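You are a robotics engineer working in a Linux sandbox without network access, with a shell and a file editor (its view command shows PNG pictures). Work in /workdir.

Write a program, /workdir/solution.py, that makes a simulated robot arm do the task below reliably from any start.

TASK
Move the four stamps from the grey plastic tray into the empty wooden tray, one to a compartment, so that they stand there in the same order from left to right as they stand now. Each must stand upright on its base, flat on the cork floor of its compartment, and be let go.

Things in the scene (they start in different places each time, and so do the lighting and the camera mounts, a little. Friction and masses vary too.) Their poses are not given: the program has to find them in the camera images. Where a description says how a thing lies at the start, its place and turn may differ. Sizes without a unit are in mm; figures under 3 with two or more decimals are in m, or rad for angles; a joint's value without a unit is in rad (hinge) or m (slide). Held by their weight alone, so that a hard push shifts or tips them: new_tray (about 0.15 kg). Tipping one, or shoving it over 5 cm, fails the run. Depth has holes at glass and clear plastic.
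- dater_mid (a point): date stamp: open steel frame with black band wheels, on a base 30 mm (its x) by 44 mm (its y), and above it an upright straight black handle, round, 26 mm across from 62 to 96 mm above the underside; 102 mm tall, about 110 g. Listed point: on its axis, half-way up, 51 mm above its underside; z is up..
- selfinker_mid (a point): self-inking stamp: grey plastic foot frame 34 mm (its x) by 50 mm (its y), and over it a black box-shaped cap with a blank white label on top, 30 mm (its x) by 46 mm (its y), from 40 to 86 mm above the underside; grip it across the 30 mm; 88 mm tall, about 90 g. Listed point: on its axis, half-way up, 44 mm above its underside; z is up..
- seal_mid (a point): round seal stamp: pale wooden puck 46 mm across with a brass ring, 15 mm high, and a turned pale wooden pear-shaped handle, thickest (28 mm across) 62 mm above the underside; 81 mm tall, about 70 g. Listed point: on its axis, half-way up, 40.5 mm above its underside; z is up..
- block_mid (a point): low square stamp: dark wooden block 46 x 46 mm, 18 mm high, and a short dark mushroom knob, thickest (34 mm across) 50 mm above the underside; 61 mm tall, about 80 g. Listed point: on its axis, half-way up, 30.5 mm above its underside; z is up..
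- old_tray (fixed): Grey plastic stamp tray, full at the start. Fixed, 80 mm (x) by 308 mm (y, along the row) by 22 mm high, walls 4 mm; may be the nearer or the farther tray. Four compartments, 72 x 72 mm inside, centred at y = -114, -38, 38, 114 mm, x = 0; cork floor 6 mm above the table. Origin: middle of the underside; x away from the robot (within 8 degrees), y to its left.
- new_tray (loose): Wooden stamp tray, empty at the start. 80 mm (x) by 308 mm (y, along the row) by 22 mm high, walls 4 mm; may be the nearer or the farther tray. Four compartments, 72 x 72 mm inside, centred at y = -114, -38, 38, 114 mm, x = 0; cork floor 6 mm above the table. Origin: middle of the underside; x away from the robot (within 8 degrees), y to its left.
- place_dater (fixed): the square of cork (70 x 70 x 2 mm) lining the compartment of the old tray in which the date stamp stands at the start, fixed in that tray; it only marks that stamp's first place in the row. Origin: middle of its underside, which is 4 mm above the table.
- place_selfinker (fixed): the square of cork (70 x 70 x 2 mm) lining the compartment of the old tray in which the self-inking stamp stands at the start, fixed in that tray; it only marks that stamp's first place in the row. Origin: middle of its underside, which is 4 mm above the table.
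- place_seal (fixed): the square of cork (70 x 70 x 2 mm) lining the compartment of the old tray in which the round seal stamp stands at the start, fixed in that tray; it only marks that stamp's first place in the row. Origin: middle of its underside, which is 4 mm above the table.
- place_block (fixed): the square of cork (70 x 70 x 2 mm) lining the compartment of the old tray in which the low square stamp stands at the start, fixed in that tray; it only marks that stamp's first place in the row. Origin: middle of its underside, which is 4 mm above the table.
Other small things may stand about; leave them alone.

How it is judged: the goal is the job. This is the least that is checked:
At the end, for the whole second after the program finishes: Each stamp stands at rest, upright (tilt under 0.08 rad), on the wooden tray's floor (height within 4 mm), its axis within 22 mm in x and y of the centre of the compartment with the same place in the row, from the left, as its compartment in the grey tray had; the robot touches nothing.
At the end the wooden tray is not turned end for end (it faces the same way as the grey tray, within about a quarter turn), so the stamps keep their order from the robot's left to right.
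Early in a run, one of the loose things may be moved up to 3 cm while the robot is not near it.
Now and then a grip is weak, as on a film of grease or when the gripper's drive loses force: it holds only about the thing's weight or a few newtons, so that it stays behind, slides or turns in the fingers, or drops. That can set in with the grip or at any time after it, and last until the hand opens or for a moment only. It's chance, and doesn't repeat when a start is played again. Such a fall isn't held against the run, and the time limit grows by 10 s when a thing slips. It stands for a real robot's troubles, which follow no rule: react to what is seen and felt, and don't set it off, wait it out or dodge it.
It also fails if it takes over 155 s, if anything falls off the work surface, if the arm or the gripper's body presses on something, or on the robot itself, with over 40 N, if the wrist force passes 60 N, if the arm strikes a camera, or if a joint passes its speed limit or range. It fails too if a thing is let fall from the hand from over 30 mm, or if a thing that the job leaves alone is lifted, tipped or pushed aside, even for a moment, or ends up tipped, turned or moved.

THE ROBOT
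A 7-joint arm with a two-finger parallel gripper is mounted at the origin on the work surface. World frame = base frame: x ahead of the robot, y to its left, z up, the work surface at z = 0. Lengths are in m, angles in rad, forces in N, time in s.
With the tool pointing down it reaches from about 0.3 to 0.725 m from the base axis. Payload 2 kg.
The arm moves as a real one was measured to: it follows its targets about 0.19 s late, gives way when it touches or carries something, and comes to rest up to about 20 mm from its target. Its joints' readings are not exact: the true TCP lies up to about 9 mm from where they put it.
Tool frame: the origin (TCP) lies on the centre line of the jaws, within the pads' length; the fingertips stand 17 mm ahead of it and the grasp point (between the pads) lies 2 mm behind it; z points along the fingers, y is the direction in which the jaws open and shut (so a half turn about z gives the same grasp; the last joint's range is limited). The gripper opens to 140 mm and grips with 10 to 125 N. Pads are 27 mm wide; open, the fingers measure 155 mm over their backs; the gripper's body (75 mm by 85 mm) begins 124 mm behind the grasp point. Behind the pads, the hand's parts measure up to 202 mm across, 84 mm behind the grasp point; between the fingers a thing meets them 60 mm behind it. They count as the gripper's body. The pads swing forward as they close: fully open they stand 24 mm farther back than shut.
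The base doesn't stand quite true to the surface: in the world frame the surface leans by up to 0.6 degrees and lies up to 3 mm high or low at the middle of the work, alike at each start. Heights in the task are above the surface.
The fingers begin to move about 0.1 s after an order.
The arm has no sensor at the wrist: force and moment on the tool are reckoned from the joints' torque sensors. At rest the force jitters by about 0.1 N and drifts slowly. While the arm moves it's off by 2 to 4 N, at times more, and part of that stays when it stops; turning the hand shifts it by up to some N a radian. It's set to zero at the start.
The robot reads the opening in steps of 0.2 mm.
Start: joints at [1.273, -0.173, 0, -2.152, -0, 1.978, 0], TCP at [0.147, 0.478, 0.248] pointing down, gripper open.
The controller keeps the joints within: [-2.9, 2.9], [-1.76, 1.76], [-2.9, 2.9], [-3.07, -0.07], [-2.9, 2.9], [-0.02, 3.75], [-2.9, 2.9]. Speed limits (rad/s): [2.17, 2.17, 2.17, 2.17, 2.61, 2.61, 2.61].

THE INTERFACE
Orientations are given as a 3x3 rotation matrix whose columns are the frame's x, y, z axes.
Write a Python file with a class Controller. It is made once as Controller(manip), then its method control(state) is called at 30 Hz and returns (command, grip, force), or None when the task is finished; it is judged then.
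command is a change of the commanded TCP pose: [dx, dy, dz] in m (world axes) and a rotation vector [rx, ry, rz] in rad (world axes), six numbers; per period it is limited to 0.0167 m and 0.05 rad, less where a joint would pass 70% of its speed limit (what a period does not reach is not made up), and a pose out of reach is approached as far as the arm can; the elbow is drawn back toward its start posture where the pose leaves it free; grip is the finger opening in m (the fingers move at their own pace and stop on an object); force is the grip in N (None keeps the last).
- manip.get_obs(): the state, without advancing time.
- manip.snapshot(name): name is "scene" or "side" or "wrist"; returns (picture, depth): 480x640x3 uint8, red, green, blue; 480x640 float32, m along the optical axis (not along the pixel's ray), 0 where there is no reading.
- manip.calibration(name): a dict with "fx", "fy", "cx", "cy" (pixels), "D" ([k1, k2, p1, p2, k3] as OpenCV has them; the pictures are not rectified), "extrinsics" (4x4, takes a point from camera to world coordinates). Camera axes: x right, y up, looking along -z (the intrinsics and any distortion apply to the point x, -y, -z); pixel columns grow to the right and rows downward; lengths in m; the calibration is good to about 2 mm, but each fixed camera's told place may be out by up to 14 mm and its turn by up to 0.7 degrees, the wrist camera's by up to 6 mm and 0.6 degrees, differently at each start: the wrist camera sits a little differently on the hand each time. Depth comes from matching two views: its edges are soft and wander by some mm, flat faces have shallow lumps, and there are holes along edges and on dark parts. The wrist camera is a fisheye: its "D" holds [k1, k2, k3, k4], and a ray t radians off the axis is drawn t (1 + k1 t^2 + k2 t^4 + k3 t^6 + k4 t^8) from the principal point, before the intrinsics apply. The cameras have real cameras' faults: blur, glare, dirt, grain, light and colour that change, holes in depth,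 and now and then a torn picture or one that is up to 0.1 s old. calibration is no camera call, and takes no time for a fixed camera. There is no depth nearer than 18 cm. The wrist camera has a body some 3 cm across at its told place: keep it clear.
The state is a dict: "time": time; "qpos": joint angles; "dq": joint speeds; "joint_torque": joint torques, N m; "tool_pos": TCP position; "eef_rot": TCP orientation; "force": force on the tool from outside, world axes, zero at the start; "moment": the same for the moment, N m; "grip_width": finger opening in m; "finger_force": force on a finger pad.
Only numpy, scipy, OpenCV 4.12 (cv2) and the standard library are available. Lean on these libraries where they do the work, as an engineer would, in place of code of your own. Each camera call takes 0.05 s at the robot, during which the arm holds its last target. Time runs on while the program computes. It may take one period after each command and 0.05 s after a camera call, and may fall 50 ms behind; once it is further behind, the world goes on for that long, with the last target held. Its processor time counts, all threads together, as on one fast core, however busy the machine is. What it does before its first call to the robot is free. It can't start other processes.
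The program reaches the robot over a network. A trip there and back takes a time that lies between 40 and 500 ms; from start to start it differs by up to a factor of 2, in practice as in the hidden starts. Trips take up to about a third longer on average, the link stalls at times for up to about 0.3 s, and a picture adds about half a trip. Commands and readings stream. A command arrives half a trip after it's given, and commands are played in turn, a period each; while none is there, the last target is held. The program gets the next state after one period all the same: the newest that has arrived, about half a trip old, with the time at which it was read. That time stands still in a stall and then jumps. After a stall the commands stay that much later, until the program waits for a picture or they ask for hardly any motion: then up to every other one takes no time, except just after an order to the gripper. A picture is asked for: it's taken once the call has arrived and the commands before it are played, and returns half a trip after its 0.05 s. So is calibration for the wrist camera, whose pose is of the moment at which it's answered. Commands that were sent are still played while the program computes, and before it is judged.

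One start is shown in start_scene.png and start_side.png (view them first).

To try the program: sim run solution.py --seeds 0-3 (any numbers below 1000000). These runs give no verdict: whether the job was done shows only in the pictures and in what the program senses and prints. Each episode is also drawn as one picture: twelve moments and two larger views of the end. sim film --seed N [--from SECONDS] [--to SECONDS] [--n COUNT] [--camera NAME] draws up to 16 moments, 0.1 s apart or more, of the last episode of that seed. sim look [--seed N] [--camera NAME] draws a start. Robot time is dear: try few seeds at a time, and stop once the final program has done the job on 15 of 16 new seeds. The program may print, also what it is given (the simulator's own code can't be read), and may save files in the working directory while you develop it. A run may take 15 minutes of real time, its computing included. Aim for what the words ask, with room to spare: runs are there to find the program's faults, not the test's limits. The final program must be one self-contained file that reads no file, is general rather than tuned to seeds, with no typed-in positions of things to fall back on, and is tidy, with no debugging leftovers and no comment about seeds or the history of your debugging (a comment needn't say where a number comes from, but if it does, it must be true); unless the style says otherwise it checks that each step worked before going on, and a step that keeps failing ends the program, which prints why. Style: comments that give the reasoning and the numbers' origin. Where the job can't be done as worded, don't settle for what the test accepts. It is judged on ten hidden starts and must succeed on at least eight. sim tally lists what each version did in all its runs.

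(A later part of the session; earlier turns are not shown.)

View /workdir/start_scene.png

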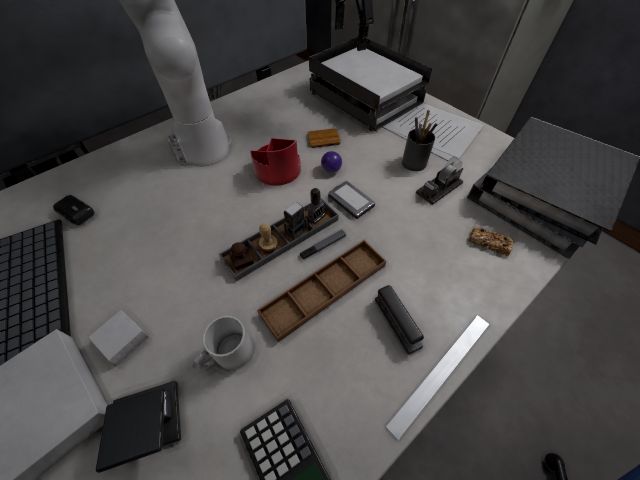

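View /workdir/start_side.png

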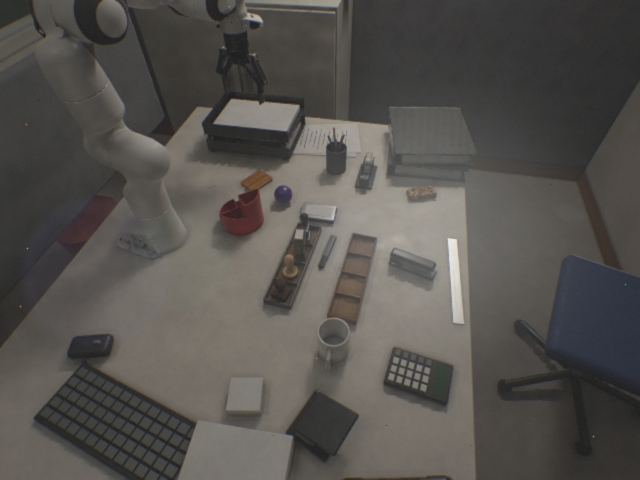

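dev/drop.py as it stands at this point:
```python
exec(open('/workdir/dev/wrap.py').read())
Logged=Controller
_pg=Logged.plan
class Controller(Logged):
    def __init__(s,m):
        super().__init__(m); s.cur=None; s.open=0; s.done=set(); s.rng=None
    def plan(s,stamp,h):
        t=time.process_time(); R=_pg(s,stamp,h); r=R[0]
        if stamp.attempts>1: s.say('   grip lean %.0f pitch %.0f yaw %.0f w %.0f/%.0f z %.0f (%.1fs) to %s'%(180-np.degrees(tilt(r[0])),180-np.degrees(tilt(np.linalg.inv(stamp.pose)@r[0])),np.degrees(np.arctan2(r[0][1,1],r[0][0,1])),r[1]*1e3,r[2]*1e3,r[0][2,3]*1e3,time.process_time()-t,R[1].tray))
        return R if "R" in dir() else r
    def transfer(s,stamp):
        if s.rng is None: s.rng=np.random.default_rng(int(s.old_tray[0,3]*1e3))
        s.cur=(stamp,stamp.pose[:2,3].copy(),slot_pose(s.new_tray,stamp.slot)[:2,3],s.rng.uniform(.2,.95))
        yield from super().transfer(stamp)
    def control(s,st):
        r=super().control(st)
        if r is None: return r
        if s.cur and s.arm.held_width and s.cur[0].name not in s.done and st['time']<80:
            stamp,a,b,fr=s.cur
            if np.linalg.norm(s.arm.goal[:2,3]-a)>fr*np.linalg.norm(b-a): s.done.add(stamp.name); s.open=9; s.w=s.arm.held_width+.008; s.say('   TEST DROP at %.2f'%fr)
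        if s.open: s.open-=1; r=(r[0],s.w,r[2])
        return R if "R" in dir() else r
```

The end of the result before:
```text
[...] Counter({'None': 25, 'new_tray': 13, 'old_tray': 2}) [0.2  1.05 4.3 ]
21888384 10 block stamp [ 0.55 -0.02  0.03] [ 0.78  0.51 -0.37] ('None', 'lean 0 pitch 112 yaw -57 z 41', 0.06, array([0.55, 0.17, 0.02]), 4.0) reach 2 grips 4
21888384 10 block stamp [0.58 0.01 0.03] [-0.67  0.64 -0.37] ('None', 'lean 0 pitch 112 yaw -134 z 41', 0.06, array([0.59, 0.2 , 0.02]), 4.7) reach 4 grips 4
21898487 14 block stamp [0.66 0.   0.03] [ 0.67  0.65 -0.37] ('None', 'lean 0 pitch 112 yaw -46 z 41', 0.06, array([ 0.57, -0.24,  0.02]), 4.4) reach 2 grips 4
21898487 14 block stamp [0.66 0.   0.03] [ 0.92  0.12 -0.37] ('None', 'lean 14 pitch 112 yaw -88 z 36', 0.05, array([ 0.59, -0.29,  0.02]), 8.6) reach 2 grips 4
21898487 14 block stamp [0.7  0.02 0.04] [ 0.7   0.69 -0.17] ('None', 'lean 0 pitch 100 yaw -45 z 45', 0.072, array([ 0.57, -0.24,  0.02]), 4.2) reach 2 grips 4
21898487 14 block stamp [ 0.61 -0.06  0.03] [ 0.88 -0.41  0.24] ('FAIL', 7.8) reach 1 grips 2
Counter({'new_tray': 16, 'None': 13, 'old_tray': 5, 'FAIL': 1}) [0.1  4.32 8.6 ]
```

```bash
cd /workdir; sim run dev/drop.py --seeds 17,19,20,21 | grep -v fit_standing
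```

```bash
cd /workdir; sed -n '1,520p' solution.py
```

```bash
cd /workdir; sed -n '521,900p' solution.py
```

```bash
cd /workdir; sed -n '901,$p' solution.py; awk 'length>100' solution.py | wc -l
```

```text
seed 17: ran (113.9 s, 5.68 s of it while the program computed)
  peaks (forces smoothed over 0.04 s; joint_speed as a share of its limit): {'wrist_N': 11.49, 'joint_speed': 0.47}
  printed:
      4.0 s  from the left: block stamp, seal, self-inking stamp, date stamp
     11.2 s     TEST DROP at 0.83
     11.9 s  block stamp: it slipped out of the fingers
     13.9 s     #4 fit_anyhow block stamp 0.91 [639. 185.  27.] tilt 1.31 yaw -6
     13.9 s     grip lean 13 pitch 62 yaw -99 w 34/60 z 44 (0.0s) to new_tray
     19.5 s  block stamp: it slipped out of the fingers
     23.1 s     #5 fit_anyhow block stamp 0.91 [646. 183.  28.] tilt 1.38 yaw 84
     23.1 s     grip lean 7 pitch 72 yaw 84 w 34/60 z 42 (0.1s) to old_tray
     28.9 s     settle 2.1s [-0.9  3.6 -2.5] [ 0.2  0.4 -0.1] -> [ 0.3  0.4 -0.2]
     38.9 s     touch dz 7.8 lateral [ 6.7 -1.2]
     42.8 s     grip lean 0 pitch 0 yaw -4 w 34/60 z 54 (0.0s) to new_tray
     54.9 s  block stamp: in place, 1, -1 mm off the middle
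     62.2 s     TEST DROP at 0.44
     62.9 s  seal: it slipped out of the fingers
     64.8 s     #14 fit_anyhow seal 0.89 [577.  97.  22.] tilt 1.28 yaw 100
     64.8 s     grip lean 24 pitch 50 yaw -94 w 28/54 z 39 (0.0s) to new_tray
     82.7 s  seal: in place, 1, -3 mm off the middle
     89.3 s     #19 fit_held self-inking stamp 0.87 [504.  12.  49.] tilt 0.02 yaw -7 d=[-1.3  4.2 -0.8] swing 0.02
     96.7 s  self-inking stamp: in place, 0, -3 mm off the middle
    109.8 s  date stamp: in place, 0, 1 mm off the middle
    112.1 s  done: all four stamps stand in the wooden tray
    /workdir/dev/data/r22071345.pkl
seed 19: ran (125.61 s, 6.74 s of it while the program computed)
  peaks (forces smoothed over 0.04 s; joint_speed as a share of its limit): {'wrist_N': 6.56, 'joint_speed': 0.5}
  printed:
      4.2 s  from the left: seal, date stamp, self-inking stamp, block stamp
     11.5 s     TEST DROP at 0.28
     12.2 s  seal: it slipped out of the fingers
     14.2 s     #4 fit_anyhow seal 0.89 [595. 166.  25.] tilt 1.75 yaw -25
     14.2 s     grip lean 50 pitch 50 yaw 82 w 28/54 z 25 (0.0s) to new_tray
     22.5 s     #5 fit_held seal 0.92 [594. 174.  73.] tilt 1.74 yaw -18 d=[ 0.4  6.7 -1.2] swing 0.13
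     36.2 s  seal: in place, 0, 5 mm off the middle
     43.1 s     TEST DROP at 0.65
     43.7 s  date stamp: it slipped out of the fingers
     45.4 s     #10 fit_anyhow date stamp 0.73 [528.  94.  38.] tilt 1.75 yaw -176
     45.4 s     grip lean 1 pitch 100 yaw -89 w 42/68 z 41 (0.1s) to None
     54.3 s     touch dz -11.8 lateral [2.1 1.8]
     54.9 s  date stamp: it cannot be carried as it hangs, so it was put down
     58.3 s     #12 fit_anyhow date stamp 0.77 [528.  90.  39.] tilt 1.78 yaw -2
     58.3 s     grip lean 0 pitch 102 yaw -92 w 42/68 z 41 (0.1s) to None
     64.5 s     #13 fit_held date stamp 0.80 [529.  97.  81.] tilt 1.79 yaw -5 d=[-1.1  4.4 -1.1] swing 0.05
     67.5 s     touch dz -13.2 lateral [2.  0.8]
     68.1 s  date stamp: it cannot be carried as it hangs, so it was put down
     71.5 s     #14 fit_anyhow date stamp 0.73 [528.  90.  39.] tilt 1.80 yaw 176
     71.5 s     grip lean 1 pitch 103 yaw -91 w 42/68 z 41 (0.2s) to None
     80.7 s     #16 fit_held date stamp 0.77 [ 589. -184.   66.] tilt 1.72 yaw 115 d=[4.3 1.9 0.2] swing 0.05
     88.4 s     #17 fit_anyhow date stamp 0.73 [ 582. -193.   15.] tilt 1.60 yaw -85
     88.4 s     grip lean 15 pitch 107 yaw 30 w 42/58 z 23 (1.8s) to None
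     95.4 s     #18 fit_held date stamp 0.80 [ 582. -190.   64.] tilt 1.60 yaw -28 d=[-2.5  1.3 -3.3] swing 0.03
    104.6 s     #20 fit_anyhow date stamp 0.75 [ 656. -237.   14.] tilt 1.60 yaw 95
    104.6 s     grip lean 20 pitch 72 yaw -152 w 26/52 z 23 (0.1s) to new_tray
    112.7 s     #21 fit_held date stamp 0.92 [ 656. -231.   63.] tilt 1.59 yaw 45 d=[-0.1  4.9 -2.4] swing 0.02
    115.1 s     settle 2.2s [-1.3  2.6 -3.2] [-0.2 -0.   0. ] -> [ 0.7 -0.6 -0. ]
    117.3 s     touch dz -7.1 lateral [ 0.7 -0.8]
    118.1 s  date stamp: it cannot be carried as it hangs, so it was put down
    123.9 s     #22 fit_anyhow date stamp 0.73 [ 652. -241.   15.] tilt 1.61 yaw -54
    123.9 s  giving up: the date stamp is not in place after 6 attempts
    /workdir/dev/data/r22072331.pkl
seed 20: ran (120.93 s, 5.42 s of it while the program computed)
  peaks (forces smoothed over 0.04 s; joint_speed as a share of its limit): {'wrist_N': 7.29, 'joint_speed': 0.46}
  printed:
      4.6 s  from the left: block stamp, self-inking stamp, date stamp, seal
     12.2 s     TEST DROP at 0.51
     13.0 s  block stamp: it slipped out of the fingers
     15.0 s     #4 fit_anyhow block stamp 0.90 [580. 106.  20.] tilt 1.15 yaw 82
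     16.8 s     #5 fit_anyhow block stamp 0.91 [580. 106.  20.] tilt 1.16 yaw -9
     16.8 s     grip lean 16 pitch 50 yaw -99 w 34/60 z 46 (0.1s) to new_tray
     39.0 s  block stamp: in place, 1, -1 mm off the middle
     46.6 s     TEST DROP at 0.53
     47.4 s  self-inking stamp: it slipped out of the fingers
     49.2 s     #11 fit_anyhow self-inking stamp 0.85 [548.  10.  50.] tilt 1.92 yaw 16
     49.2 s     grip lean 1 pitch 110 yaw -72 w 50/76 z 42 (0.0s) to None
     68.1 s     #14 fit_anyhow self-inking stamp 0.83 [ 669. -279.   18.] tilt 1.60 yaw 135
     68.1 s     grip lean 30 pitch 62 yaw -112 w 46/72 z 24 (0.0s) to new_tray
     88.1 s  self-inking stamp: in place, 2, -2 mm off the middle
    102.5 s  date stamp: in place, -2, 1 mm off the middle
    117.3 s  seal: in place, 1, 1 mm off the middle
    119.2 s  done: all four stamps stand in the wooden tray
    /workdir/dev/data/r22070424.pkl
seed 21: ran (106.03 s, 5.58 s of it while the program computed)
  peaks (forces smoothed over 0.04 s; joint_speed as a share of its limit): {'wrist_N': 5.17, 'joint_speed': 0.48}
  printed:
      3.7 s  from the left: block stamp, self-inking stamp, seal, date stamp
     10.9 s     TEST DROP at 0.57
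     11.6 s  block stamp: it slipped out of the fingers
     13.6 s     #4 fit_anyhow block stamp 0.92 [548. 151.  20.] tilt 1.15 yaw -104
     15.6 s     #5 fit_anyhow block stamp 0.93 [549. 154.  20.] tilt 1.16 yaw 168
     15.6 s     grip lean 31 pitch 35 yaw 78 w 34/60 z 46 (0.0s) to new_tray
     33.5 s  block stamp: in place, 0, 1 mm off the middle
     40.0 s     #10 fit_held self-inking stamp 0.86 [447.  63.  50.] tilt 0.01 yaw -5 d=[-3.4  2.9 -0.1] swing 0.02
     41.2 s     TEST DROP at 0.86
     41.9 s  self-inking stamp: it slipped out of the fingers
     43.6 s     #11 fit_anyhow self-inking stamp 0.78 [634.  93.  22.] tilt 1.34 yaw -7
     43.6 s     grip lean 5 pitch 72 yaw 74 w 46/72 z 44 (0.1s) to old_tray
     50.5 s     #12 fit_held self-inking stamp 0.89 [633.  90.  63.] tilt 1.31 yaw -8 d=[ 0.  -2.9 -5.4] swing 0.04
     61.4 s     grip lean 1 pitch 0 yaw 82 w 30/56 z 78 (0.0s) to new_tray
     74.8 s  self-inking stamp: in place, 0, -1 mm off the middle
     89.1 s  seal: in place, 1, 0 mm off the middle
    102.4 s  date stamp: in place, -1, 0 mm off the middle
    104.3 s  done: all four stamps stand in the wooden tray
    /workdir/dev/data/r22069072.pkl
seed 17 drawn, picture: /workdir/pics/film_37_17.png
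seed 19 drawn, picture: /workdir/pics/film_37_19.png
seed 20 drawn, picture: /workdir/pics/film_37_20.png
seed 21 drawn, picture: /workdir/pics/film_37_21.png
4 run
```

```text
"""Move four stamps from the grey tray to the wooden one, keeping their order.

The fixed cameras only find the trays and the clutter roughly. Everything that needs millimetres
is measured with the wrist camera just before it is used, after that camera has been calibrated
against the fingers, so the errors of its mount and of the joint readings largely cancel.

Each stamp goes through the same steps: find it, plan a grip and a way to stand it up, grip, see
how it hangs in the hand, carry it, see hand and tray again, lower it by feel, let go, and see
where it stands. A stamp that slips out is simply found again, standing or lying, and goes
through the same steps.

Poses are 4x4 matrices. Outside the class Arm they are in "table coordinates": the world's x and
y, and the height above the table as the last wrist picture showed it. Units are m, rad, N and s,
except in the shape tables, which are in mm.
"""
from collections import deque, namedtuple
from itertools import islice, product, tee

import cv2
import numpy as np
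from scipy import ndimage
from scipy.optimize import least_squares, linear_sum_assignment
from scipy.spatial import cKDTree
from scipy.spatial.transform import Rotation

MM = 0.001
PERIOD = 1 / 30

# The trays, from the task. Compartments are listed from the robot's left to its right.
TRAY_HALF = np.array([0.040, 0.154])
SLOT_Y = np.array([0.114, 0.038, -0.038, -0.114])
SLOT_HALF = 0.036
FLOOR = 0.006
RIM = 0.022

# The ground that is mapped: the arm's reach, and room for the hand to lean out beyond it.
MAP_LOW = np.array([0.10, -0.60])
MAP_SIZE = np.array([0.90, 1.20])
MAP_CELL = 0.003
MAP_SHAPE = tuple(np.round(MAP_SIZE / MAP_CELL).astype(int))

GRIP_FORCE = 40.0     # some 40 times a stamp's weight
WEAK_FORCE = 10.0     # a failing grip read 7 N or less in my runs, a sound one over 20 N
READY_OPENING = 0.056  # 11 mm or more to each side of a handle, and no wider than a compartment
LOOK_HEIGHT = 0.15    # the fingertips pass 25 mm over the tallest stamp
SURVEY_HEIGHT = 0.23  # from here the wrist camera sees a whole tray
CARRY_GAP = 0.025     # about as far as a stamp can slide before it leaves the pads
CLUTTER_MARGIN = 0.006  # twice the few mm by which the hand may miss; clutter must not be touched
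SPECKS = 0.008        # the fixed camera's noise leaves specks up to this high on the height map
LEANING = 0.18        # a fit is out by up to 0.11 rad; a stamp with an edge on a wall leans by 0.3
ATTEMPTS = 6          # grips per stamp before giving up


Hold = namedtuple("Hold", "point widths round")  # a part of a stamp by which it can be gripped
Grip = namedtuple("Grip", "tool width opening")  # the tool's pose, the handle's and the jaws' width
Place = namedtuple("Place", "tray pose")         # a stamp's pose in a named tray, or on the table


class StepFailed(Exception):
    """A step did not work; looking again and retrying may help."""


class Dropped(Exception):
    """The fingers no longer hold the stamp, so whatever was under way has lost its point."""


# ---------------------------------------------------------------------------------- geometry

def pose(position=(0, 0, 0), rotvec=(0, 0, 0)):
    matrix = np.eye(4)
    matrix[:3, :3] = Rotation.from_rotvec(rotvec).as_matrix()
    matrix[:3, 3] = position
    return matrix


def out_of(frame, points):
    return points @ frame[:3, :3].T + frame[:3, 3]


def into(frame, points):
    return (points - frame[:3, 3]) @ frame[:3, :3]


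def offset(end, start):
    """The shift and the rotation vector, in world axes, that take start to end."""
    turn = Rotation.from_matrix(end[:3, :3] @ start[:3, :3].T).as_rotvec()
    return np.r_[end[:3, 3] - start[:3, 3], turn]


def displaced(start, change):
    end = pose(start[:3, 3] + change[:3], change[3:])
    end[:3, :3] = end[:3, :3] @ start[:3, :3]
    return end


def raised(frame, height):
    return pose((0, 0, height)) @ frame


def between(start, end, shift=0.02, turn=0.12):
    """Poses along the straight move from start to end, at most shift and turn apart."""
    change = offset(end, start)
    count = 1 + int(max(np.linalg.norm(change[:3]) / shift, np.linalg.norm(change[3:]) / turn))
    return [displaced(start, change * share) for share in np.linspace(0, 1, count + 1)]


def tilt(frame):
    """The angle between a frame's z axis and straight up."""
    return np.arccos(np.clip(frame[2, 2], -1, 1))


def yaw(frame):
    return np.arctan2(frame[1, 0], frame[0, 0])


def box_distance(points, low, high):
    """Signed distance to a box, negative inside."""
    beyond = np.maximum(np.asarray(low) - points, points - np.asarray(high))
    return np.linalg.norm(np.maximum(beyond, 0), axis=-1) + np.minimum(beyond.max(-1), 0)


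def thinned(points, count):
    return points[np.linspace(0, len(points) - 1, min(count, len(points))).astype(int)]


def clusters(points, radius):
    """Yield balls of the points, the thickest first, while they are big enough to be a stamp.

    Seen from the look height a stamp gives 500 points or more; a few stray ones fit anything.
    """
    while len(points) >= 250:
        sample = thinned(points, 600)
        centre = sample[np.argmax(cKDTree(sample).query_ball_point(sample, 0.03, return_length=True))]
        for _ in range(3):
            inside = np.linalg.norm(points - centre, axis=1) < radius
            centre = points[inside].mean(0)
        if inside.sum() < 250:
            return
        yield points[inside]
        points = points[~inside]


def map_cells(points):
    cells = ((points[..., :2] - MAP_LOW) / MAP_CELL).astype(int)
    cells = np.clip(cells, 0, np.array(MAP_SHAPE) - 1)
    return cells[..., 0], cells[..., 1]


def height_map(points, margin):
    """The highest point in each cell, spread by a margin for errors of measurement."""
    heights = np.zeros(MAP_SHAPE, np.float32)
    np.maximum.at(heights, map_cells(points), points[:, 2].astype(np.float32))
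    size = 2 * round(margin / MAP_CELL) + 1
    return cv2.dilate(heights, cv2.getStructuringElement(cv2.MORPH_ELLIPSE, (size, size)))


def clearance(points, heights):
    """How far the points could sink before one meets the height map; negative if one is in it."""
    return np.min(points[..., 2] - heights[map_cells(points)])


# ---------------------------------------------------------------------------------- the hand

# The hand pointing down with its jaws along the world's x, that is across the row of stamps.
HAND_DOWN = pose(rotvec=np.array([1, 1, 0]) * np.pi / np.sqrt(2))
PAD_HALF_WIDTH = 0.0135


def hand_boxes(opening):
    """Boxes (low corner, high corner) around the hand, in the tool frame.

    Pads, knuckles and body follow the task's figures and the camera its told place; the finger
    links and the arm's last link are estimates from the pictures.
    """
    half = opening / 2 / MM
    knuckles = min(half + 50, 101)
    boxes = [((-20, -knuckles, -140), (20, knuckles, -58)),
             ((-40, -45, -230), (40, 45, -124)),
             ((-108, -14, -231), (-40, 36, -181)),
             ((-55, -55, -390), (55, 55, -230))]
    for reach, thickness, back, front in ((13.5, 8, -22, 16), (18, 24, -58, -22)):
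        boxes.append(((-reach, half, back), (reach, half + thickness, front)))
        boxes.append(((-reach, -half - thickness, back), (reach, -half, front)))
    return np.array(boxes) * MM


BOX_SHARES = np.array(list(product(np.linspace(0, 1, 6), repeat=3)))


def hand_points(opening):
    """Points that fill the hand's boxes, densest in the small ones, which go nearest to things."""
    return np.vstack([low + BOX_SHARES * (high - low) for low, high in hand_boxes(opening)])


# ---------------------------------------------------------------------------------- the stamps

class Stamp:
    """A stamp's shape, as a table of signed distances, and what is believed about it.

    Its frame has the origin in the middle of the underside and z along the handle.
    """
    GRID_LOW = np.array([-45, -45, -15])
    GRID_SIZE = np.array([90, 90, 132])
    FREE = (0.02, 0.02, 0.02, 0.4, 0.4, 0.5)  # freedom enough for the points alone to decide

    def __init__(self, name, height, handle, body, boxes=(), outline=None):
        """All in mm. handle, body: where to grip, as (height, width in x, width in y or None if
        round); outline: (height, radius) pairs of the turned parts; boxes: (x size, y size,
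        bottom, top, size of a gap across their middle in y)."""
        self.name = name
        self.height = height * MM
        self.handle, self.body = (Hold(np.array([0, 0, z * MM]), (x * MM, (y or x) * MM), y is None)
                                  for z, x, y in (handle, body))
        self.grip_point = self.handle.point
        self.pose = None
        self.slot = None
        self.attempts = 0

        x, y, z = np.meshgrid(*(np.arange(n) + low + 0.5 for n, low
                                in zip(self.GRID_SIZE, self.GRID_LOW)), indexing="ij")
        solid = np.zeros(x.shape, bool)
        for size_x, size_y, bottom, top, gap in boxes:
            solid |= ((abs(x) < size_x / 2) & (abs(y) < size_y / 2) & (abs(y) > gap / 2)
                      & (z > bottom) & (z < top))
        if outline:
            solid |= np.hypot(x, y) < np.interp(z, *zip(*outline), left=0, right=0)
        distance = np.where(solid, 0.5 - ndimage.distance_transform_edt(solid),
                            ndimage.distance_transform_edt(~solid) - 0.5)
        normals = np.stack(np.gradient(ndimage.gaussian_filter(distance, 1.0)), -1)
        self.field = np.concatenate([normals, distance[..., None] * MM], -1).astype(np.float32)
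        skin = np.random.default_rng(0).permutation(np.argwhere(solid & (distance > -1)))[:1500]
        self.surface = (skin + self.GRID_LOW + 0.5) * MM
        self.surface_normals = normals[tuple(skin.T)]

    def distance(self, points):
        """Signed distances to the surface, and its normals, for points in the stamp's frame."""
        index = np.clip((points / MM - self.GRID_LOW).astype(int), 0, self.GRID_SIZE - 1)
        entry = self.field[index[..., 0], index[..., 1], index[..., 2]]
        rest = points - (index + self.GRID_LOW + 0.5) * MM
        return entry[..., 3] + (entry[..., :3] * rest).sum(-1), entry[..., :3]

    def align(self, points, guesses, freedom):
        """Pull many guessed poses onto the points at once (Gauss-Newton, outliers weighted down).

        freedom: how far a guess may be out, in shift and in turn about the grip point, along the
        stamp's axes. It holds still whatever the points leave open, such as the seal's turn.
        Returns the poses and, for each, the share of the points that lie on it.
        """
        poses = np.array(guesses)
        moved = np.zeros((len(poses), 6))
        stiffness = 1 / np.square(freedom)
        # Neighbouring readings err together, so the cloud counts as only 60 points good to 1 mm.
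        trust = 60 / len(points) / MM ** 2
        for scale in np.geomspace(8 * MM, 1.5 * MM, 14):
            local = (points - poses[:, None, :3, 3]) @ poses[:, :3, :3]
            distance, normals = self.distance(local)
            slopes = np.concatenate([normals, np.cross(local - self.grip_point, normals)], -1)
            weights = trust / (1 + (distance / scale) ** 2) ** 2
            weighted = (slopes * weights[..., None]).transpose(0, 2, 1)
            step = np.linalg.solve(weighted @ slopes + np.diag(stiffness), weighted
                                   @ distance[..., None] - (stiffness * moved)[..., None])[..., 0]
            moved += step
            update = np.tile(np.eye(4), (len(poses), 1, 1))
            update[:, :3, :3] = Rotation.from_rotvec(step[:, 3:]).as_matrix()
            update[:, :3, 3] = step[:, :3] + self.grip_point - update[:, :3, :3] @ self.grip_point
            poses = poses @ update
        return poses, np.exp(-0.5 * (distance / (2 * MM)) ** 2).mean(1)

    def fit(self, view, points, guesses, freedom):
        """The pose that best explains the points, and its score: 1 at best, 0 for no match."""
        if len(points) < 40:
            return None, 0.0
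        poses, shares = self.align(thinned(points, 120), guesses, freedom)
        poses, shares = self.align(thinned(points, 500), poses[np.argsort(-shares)[:12]], freedom)
        # A pose loses for each part of it that the camera sees through or that is in the table.
        bodies = [out_of(candidate, self.surface[:300]) for candidate in poses]
        scores = shares - [view.seen_through(body) + 2 * np.mean(body[:, 2] < -4 * MM)
                           for body in bodies]
        return poses[np.argmax(scores)], max(scores.max(), 0.0)

    def fit_standing(self, view, points, place):
        """Fit the stamp as standing within a compartment's width of the pose place."""
        points = points[np.abs(into(place, points)[:, :2]).max(1) < SLOT_HALF + 4 * MM]
        if len(points) == 0:
            return None, 0.0
        head = points[points[:, 2] > np.percentile(points[:, 2], 97) - 0.012]
        guesses = [pose((*np.median(head[:, :2], 0), place[2, 3]), (0, 0, yaw(place) + turn))
                   for turn in np.radians(np.arange(-90, 90, 22.5))]
        standing, score = self.fit(view, points, guesses, (0.01, 0.01, 0.002, 0.01, 0.01, 0.3))
        if standing is None:
            return None, 0.0
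        # That fit was held upright on the floor. Set free, it must stay there.
        free, free_score = self.fit(view, points, [standing], self.FREE)
        if tilt(free) > LEANING or abs(free[2, 3] - place[2, 3]) > 5 * MM:
            return free, free_score
        return standing, score

    def fit_anyhow(self, view, cluster):
        """Fit the stamp in any attitude to a cluster of points."""
        centre = cluster.mean(0)
        sight = view.camera[:3, 3] - centre
        guesses = []
        for angles in product(range(0, 360, 30), (15, 45, 75, 100), range(0, 180, 45)):
            guess = pose(rotvec=Rotation.from_euler("ZYZ", angles, degrees=True).as_rotvec())
            # Put the middle of the faces that the camera would see onto the middle of the cluster.
            facing = np.maximum(self.surface_normals @ guess[:3, :3].T @ sight, 0)
            guess[:3, 3] = centre - guess[:3, :3] @ np.average(self.surface, 0, facing)
            guesses.append(guess)
        return self.fit(view, cluster, guesses, self.FREE)

    def fit_held(self, view, points, expected):
        """Fit the stamp in the hand, where it can slide down and swing about the jaws' axis."""
        pivot = out_of(expected, self.grip_point)
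        points = points[(abs(into(view.tool, points)[:, 1]) < 0.036)
                        & (np.linalg.norm(points - pivot, axis=1) < self.height)]
        guesses = [pose(pivot - (0, 0, slide), swing * view.tool[:3, 1]) @ pose(-pivot) @ expected
                   for slide in (0, 0.01, 0.02) for swing in np.radians(np.arange(-90, 91, 15))]
        return self.fit(view, points, guesses, (0.004, 0.004, 0.006, 0.08, 0.08, 0.1))


def make_stamps():
    """Main sizes are the task's; the frames and the necks are read off depth pictures.

    The grip heights put the thickest part of each handle well inside the pads.
    """
    return [
        Stamp("date stamp", 102, (82, 26, None), (27, 22, 42),
              boxes=[(30, 44, 0, 7, 0), (22, 42, 0, 47, 0)],
              outline=[(47, 9), (55, 9), (62, 13), (96, 13), (100, 11), (102, 7)]),
        Stamp("self-inking stamp", 88, (72, 30, 46), (26, 34, 50),
              boxes=[(34, 50, 0, 7, 0), (34, 50, 0, 40, 42), (24, 46, 0, 40, 0),
                     (30, 46, 40, 86, 0), (26, 42, 40, 88, 0)]),
        Stamp("seal", 81, (60, 28, None), (12, 46, None),
              outline=[(0, 23), (15, 23), (15.1, 10), (24, 7), (36, 8), (50, 12), (62, 14),
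                       (70, 13), (77, 9), (81, 3)]),
        Stamp("block stamp", 61, (48, 34, None), (12, 46, 46), boxes=[(46, 46, 0, 18, 0)],
              outline=[(18, 11), (26, 8), (36, 9), (44, 15), (50, 17), (56, 14), (60, 8), (61, 3)]),
    ]


# ---------------------------------------------------------------------------------- the trays

def slot_pose(tray, slot):
    """The pose of a stamp that stands square in the middle of a compartment."""
    return tray @ pose((0, SLOT_Y[slot], FLOOR))


def tray_distance(points):
    """Signed distance to the tray for points in its frame: a box less the nearest compartment."""
    within = points.copy()
    within[:, 1] -= SLOT_Y[np.argmin(abs(points[:, 1:2] - SLOT_Y), axis=1)]
    hollow = box_distance(within, (-SLOT_HALF, -SLOT_HALF, FLOOR), (SLOT_HALF, SLOT_HALF, 1))
    return np.maximum(box_distance(points, (*-TRAY_HALF, -RIM), (*TRAY_HALF, RIM)), -hollow)


def over_tray(tray, points, margin=0.0):
    return (abs(into(tray, points)[:, :2]) < TRAY_HALF + margin).all(1)


def rim_points():
    grid = np.mgrid[-0.039:0.04:0.002, -0.153:0.154:0.002].reshape(2, -1).T
    points = np.c_[grid, np.full(len(grid), RIM)]
    return points[tray_distance(points) < 0.1 * MM]


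def tray_templates():
    """For each turn that is searched, weights for the map's table, floor and wall cells."""
    cells = np.mgrid[-25:26, -58:59].transpose(1, 2, 0)
    grid = np.c_[cells.reshape(-1, 2) * MAP_CELL, np.full(cells[..., 0].size, (FLOOR + RIM) / 2)]
    templates = {}
    for turn in np.radians(np.arange(-14, 15, 2)):  # the task's 8 degrees, and room for a shove
        local = into(pose(rotvec=(0, 0, turn)), grid)
        distance = tray_distance(local)
        inside = (abs(local[:, :2]) < TRAY_HALF).all(1)
        masks = (distance < MM, inside & (distance > 3 * MM),
                 ~inside & (distance > 3 * MM) & (distance < 12 * MM))
        wall, floor, border = (m.reshape(cells.shape[:2]) / m.sum() for m in masks)
        templates[turn] = (border / 2 - wall - floor, floor - wall / 2 - border,
                           wall - floor / 2 - border / 2)
    return templates


TRAY_RIM = rim_points()
TRAY_TEMPLATES = tray_templates()


def search_tray(points, allowed):
    """The best match for a tray whose centre is in an allowed map cell: (pose, score).

    Trays score 0.45 to 2 in the pictures I tried, and other things 0.2 at most.
    """
    rows, columns = np.nonzero(allowed)
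    window = np.s_[max(rows.min() - 25, 0):rows.max() + 26,
                   max(columns.min() - 58, 0):columns.max() + 59]
    cells = np.ravel_multi_index(map_cells(points), MAP_SHAPE)
    total = np.maximum(np.bincount(cells, minlength=allowed.size), 1)
    layer = np.digitize(points[:, 2], (FLOOR / 2, FLOOR + 4 * MM, RIM + 4 * MM))
    shares = [(np.bincount(cells, layer == k, allowed.size) / total)
              .reshape(MAP_SHAPE)[window].astype(np.float32) for k in range(3)]
    best, best_score = None, -np.inf
    for turn, weights in TRAY_TEMPLATES.items():
        scores = sum(cv2.filter2D(share, -1, weight, borderType=cv2.BORDER_CONSTANT)
                     for share, weight in zip(shares, weights))
        _, score, _, (column, row) = cv2.minMaxLoc(scores, allowed[window].astype(np.uint8))
        if score > best_score:
            cell = np.array([row + window[0].start, column + window[1].start])
            best, best_score = pose((*MAP_LOW + (cell + 0.5) * MAP_CELL, 0), (0, 0, turn)), score
    return best, best_score


def refine_tray(points, tray, turn=True):
    """Fit the tray's walls to the points near them, by shifting it and, if allowed, turning it."""
    def moved(x):
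        return tray @ pose((x[0], x[1], 0), (0, 0, x[2] * turn))

    points = points[(points[:, 2] > FLOOR + 6 * MM) & (points[:, 2] < RIM + 4 * MM)]
    for gate in (8 * MM, 4 * MM):
        near = thinned(points[abs(tray_distance(into(tray, points))) < gate], 800)
        if len(near) < 100:
            break
        # The last two residuals hold it gently in a direction in which no wall shows.
        tray = moved(least_squares(lambda x: np.r_[tray_distance(into(moved(x), near)), x[:2]],
                                   np.zeros(3), loss="cauchy", f_scale=MM, x_scale=(MM, MM, 0.01),
                                   ftol=1e-4, gtol=None).x)
    return tray


MAP_POINTS = (np.indices(MAP_SHAPE).transpose(1, 2, 0) + 0.5) * MAP_CELL + MAP_LOW


def track_tray(points, tray):
    """The tray's pose in a new picture, or None if too little of it shows.

    The search covers the 3 cm by which it may have been moved, but less than half the pitch of
    the compartments, so it cannot mistake one for the next.
    """
    points = points[over_tray(tray, points, 0.06)]
    found, score = search_tray(points, np.linalg.norm(MAP_POINTS - tray[:2, 3], axis=2) < 0.037)
    return refine_tray(points, found) if score > 0.3 else None


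# ---------------------------------------------------------------------------------- the cameras

class Lens:
    """A camera's intrinsics, with each pixel's ray scaled to a depth of 1."""

    def __init__(self, calibration):
        c = calibration
        self.matrix = np.array([[c["fx"], 0, c["cx"]], [0, c["fy"], c["cy"]], [0, 0, 1.0]])
        self.distortion = np.array(c["D"], float)
        self.model = cv2.fisheye if len(self.distortion) == 4 else cv2
        pixels = np.indices((480, 640), float)[::-1].reshape(2, -1).T.copy()
        flat = self.model.undistortPoints(pixels[:, None], self.matrix, self.distortion)[:, 0]
        self.rays = np.c_[flat[:, 0], -flat[:, 1], -np.ones(len(flat))].reshape(480, 640, 3)

    def cloud(self, depth):
        return self.rays[depth > 0] * depth[depth > 0, None]

    def pixels(self, points):
        """Rows and columns at which points in the camera's frame are drawn."""
        drawn, _ = self.model.projectPoints((points * (1, -1, -1))[None], np.zeros(3), np.zeros(3),
                                            self.matrix, self.distortion)
        columns, rows = np.clip(np.round(drawn.reshape(-1, 2)), 0, (639, 479)).astype(int).T
        return rows, columns


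def fit_table(points):
    """The table's plane as z = plane . (x, y, 1), by RANSAC.

    Glare can wipe out much of the table's depth and leave the trays' floors as the best-filled
    plane, so points below a candidate count against it.
    """
    reach = np.hypot(points[:, 0], points[:, 1])
    points = thinned(points[(abs(points[:, 2]) < 0.045) & (reach > 0.3) & (reach < 0.75)
                            & (abs(points[:, 1]) < 0.35)], 3000)
    if len(points) < 500:
        raise StepFailed("the picture shows no table")
    ground = np.c_[points[:, :2], np.ones(len(points))]
    triples = np.random.default_rng(0).integers(len(points), size=(120, 3))
    planes = (np.linalg.pinv(ground[triples]) @ points[triples, 2:])[..., 0]
    above = points[:, 2] - planes @ ground.T
    plane = planes[np.argmax((abs(above) < 2 * MM).sum(1) - 2 * (above < -4 * MM).sum(1))]
    for _ in range(3):
        on_it = abs(points[:, 2] - ground @ plane) < 2.5 * MM
        plane = np.linalg.lstsq(ground[on_it], points[on_it, 2], rcond=None)[0]
    return plane


class View:
    """One depth picture as points in table coordinates, without those on the hand."""

    def __init__(self, lens, depth, camera, tool, opening):
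        self.lens, self.depth = lens, depth
        points = out_of(camera, lens.cloud(depth))
        self.plane = fit_table(points)
        self.level = np.eye(4)
        self.level[2] -= (self.plane[0], self.plane[1], 0, self.plane[2])
        self.camera = camera
        self.tool = raised(tool, -self.plane @ (*tool[:2, 3], 1))
        points = out_of(self.level, points)

        # Above 0.21 m and around the base there is only the arm.
        keep = ((abs(points[:, :2] - MAP_LOW - MAP_SIZE / 2) < MAP_SIZE / 2).all(1)
                & (points[:, 2] > -0.01) & (points[:, 2] < 0.21)
                & (np.hypot(points[:, 0], points[:, 1]) > 0.2))
        close = np.flatnonzero(keep & (np.linalg.norm(points - self.tool[:3, 3], axis=1) < 0.12))
        local = into(self.tool, points[close])
        for low, high in hand_boxes(opening):
            keep[close[((local > low - 3 * MM) & (local < high + 3 * MM)).all(1)]] = False
        self.points = points[keep]

        # Soft edges string false points along the rays behind tall things; the depth jumps there.
        jump = cv2.morphologyEx(depth, cv2.MORPH_GRADIENT, np.ones((3, 3)))
        self.sure_points = points[keep & (jump < 0.025 * depth)[depth > 0]]

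    def in_camera(self, points):
        return into(self.camera, out_of(np.linalg.inv(self.level), points))

    def seen_through(self, points):
        """The share of the points that lie where the camera sees empty space."""
```

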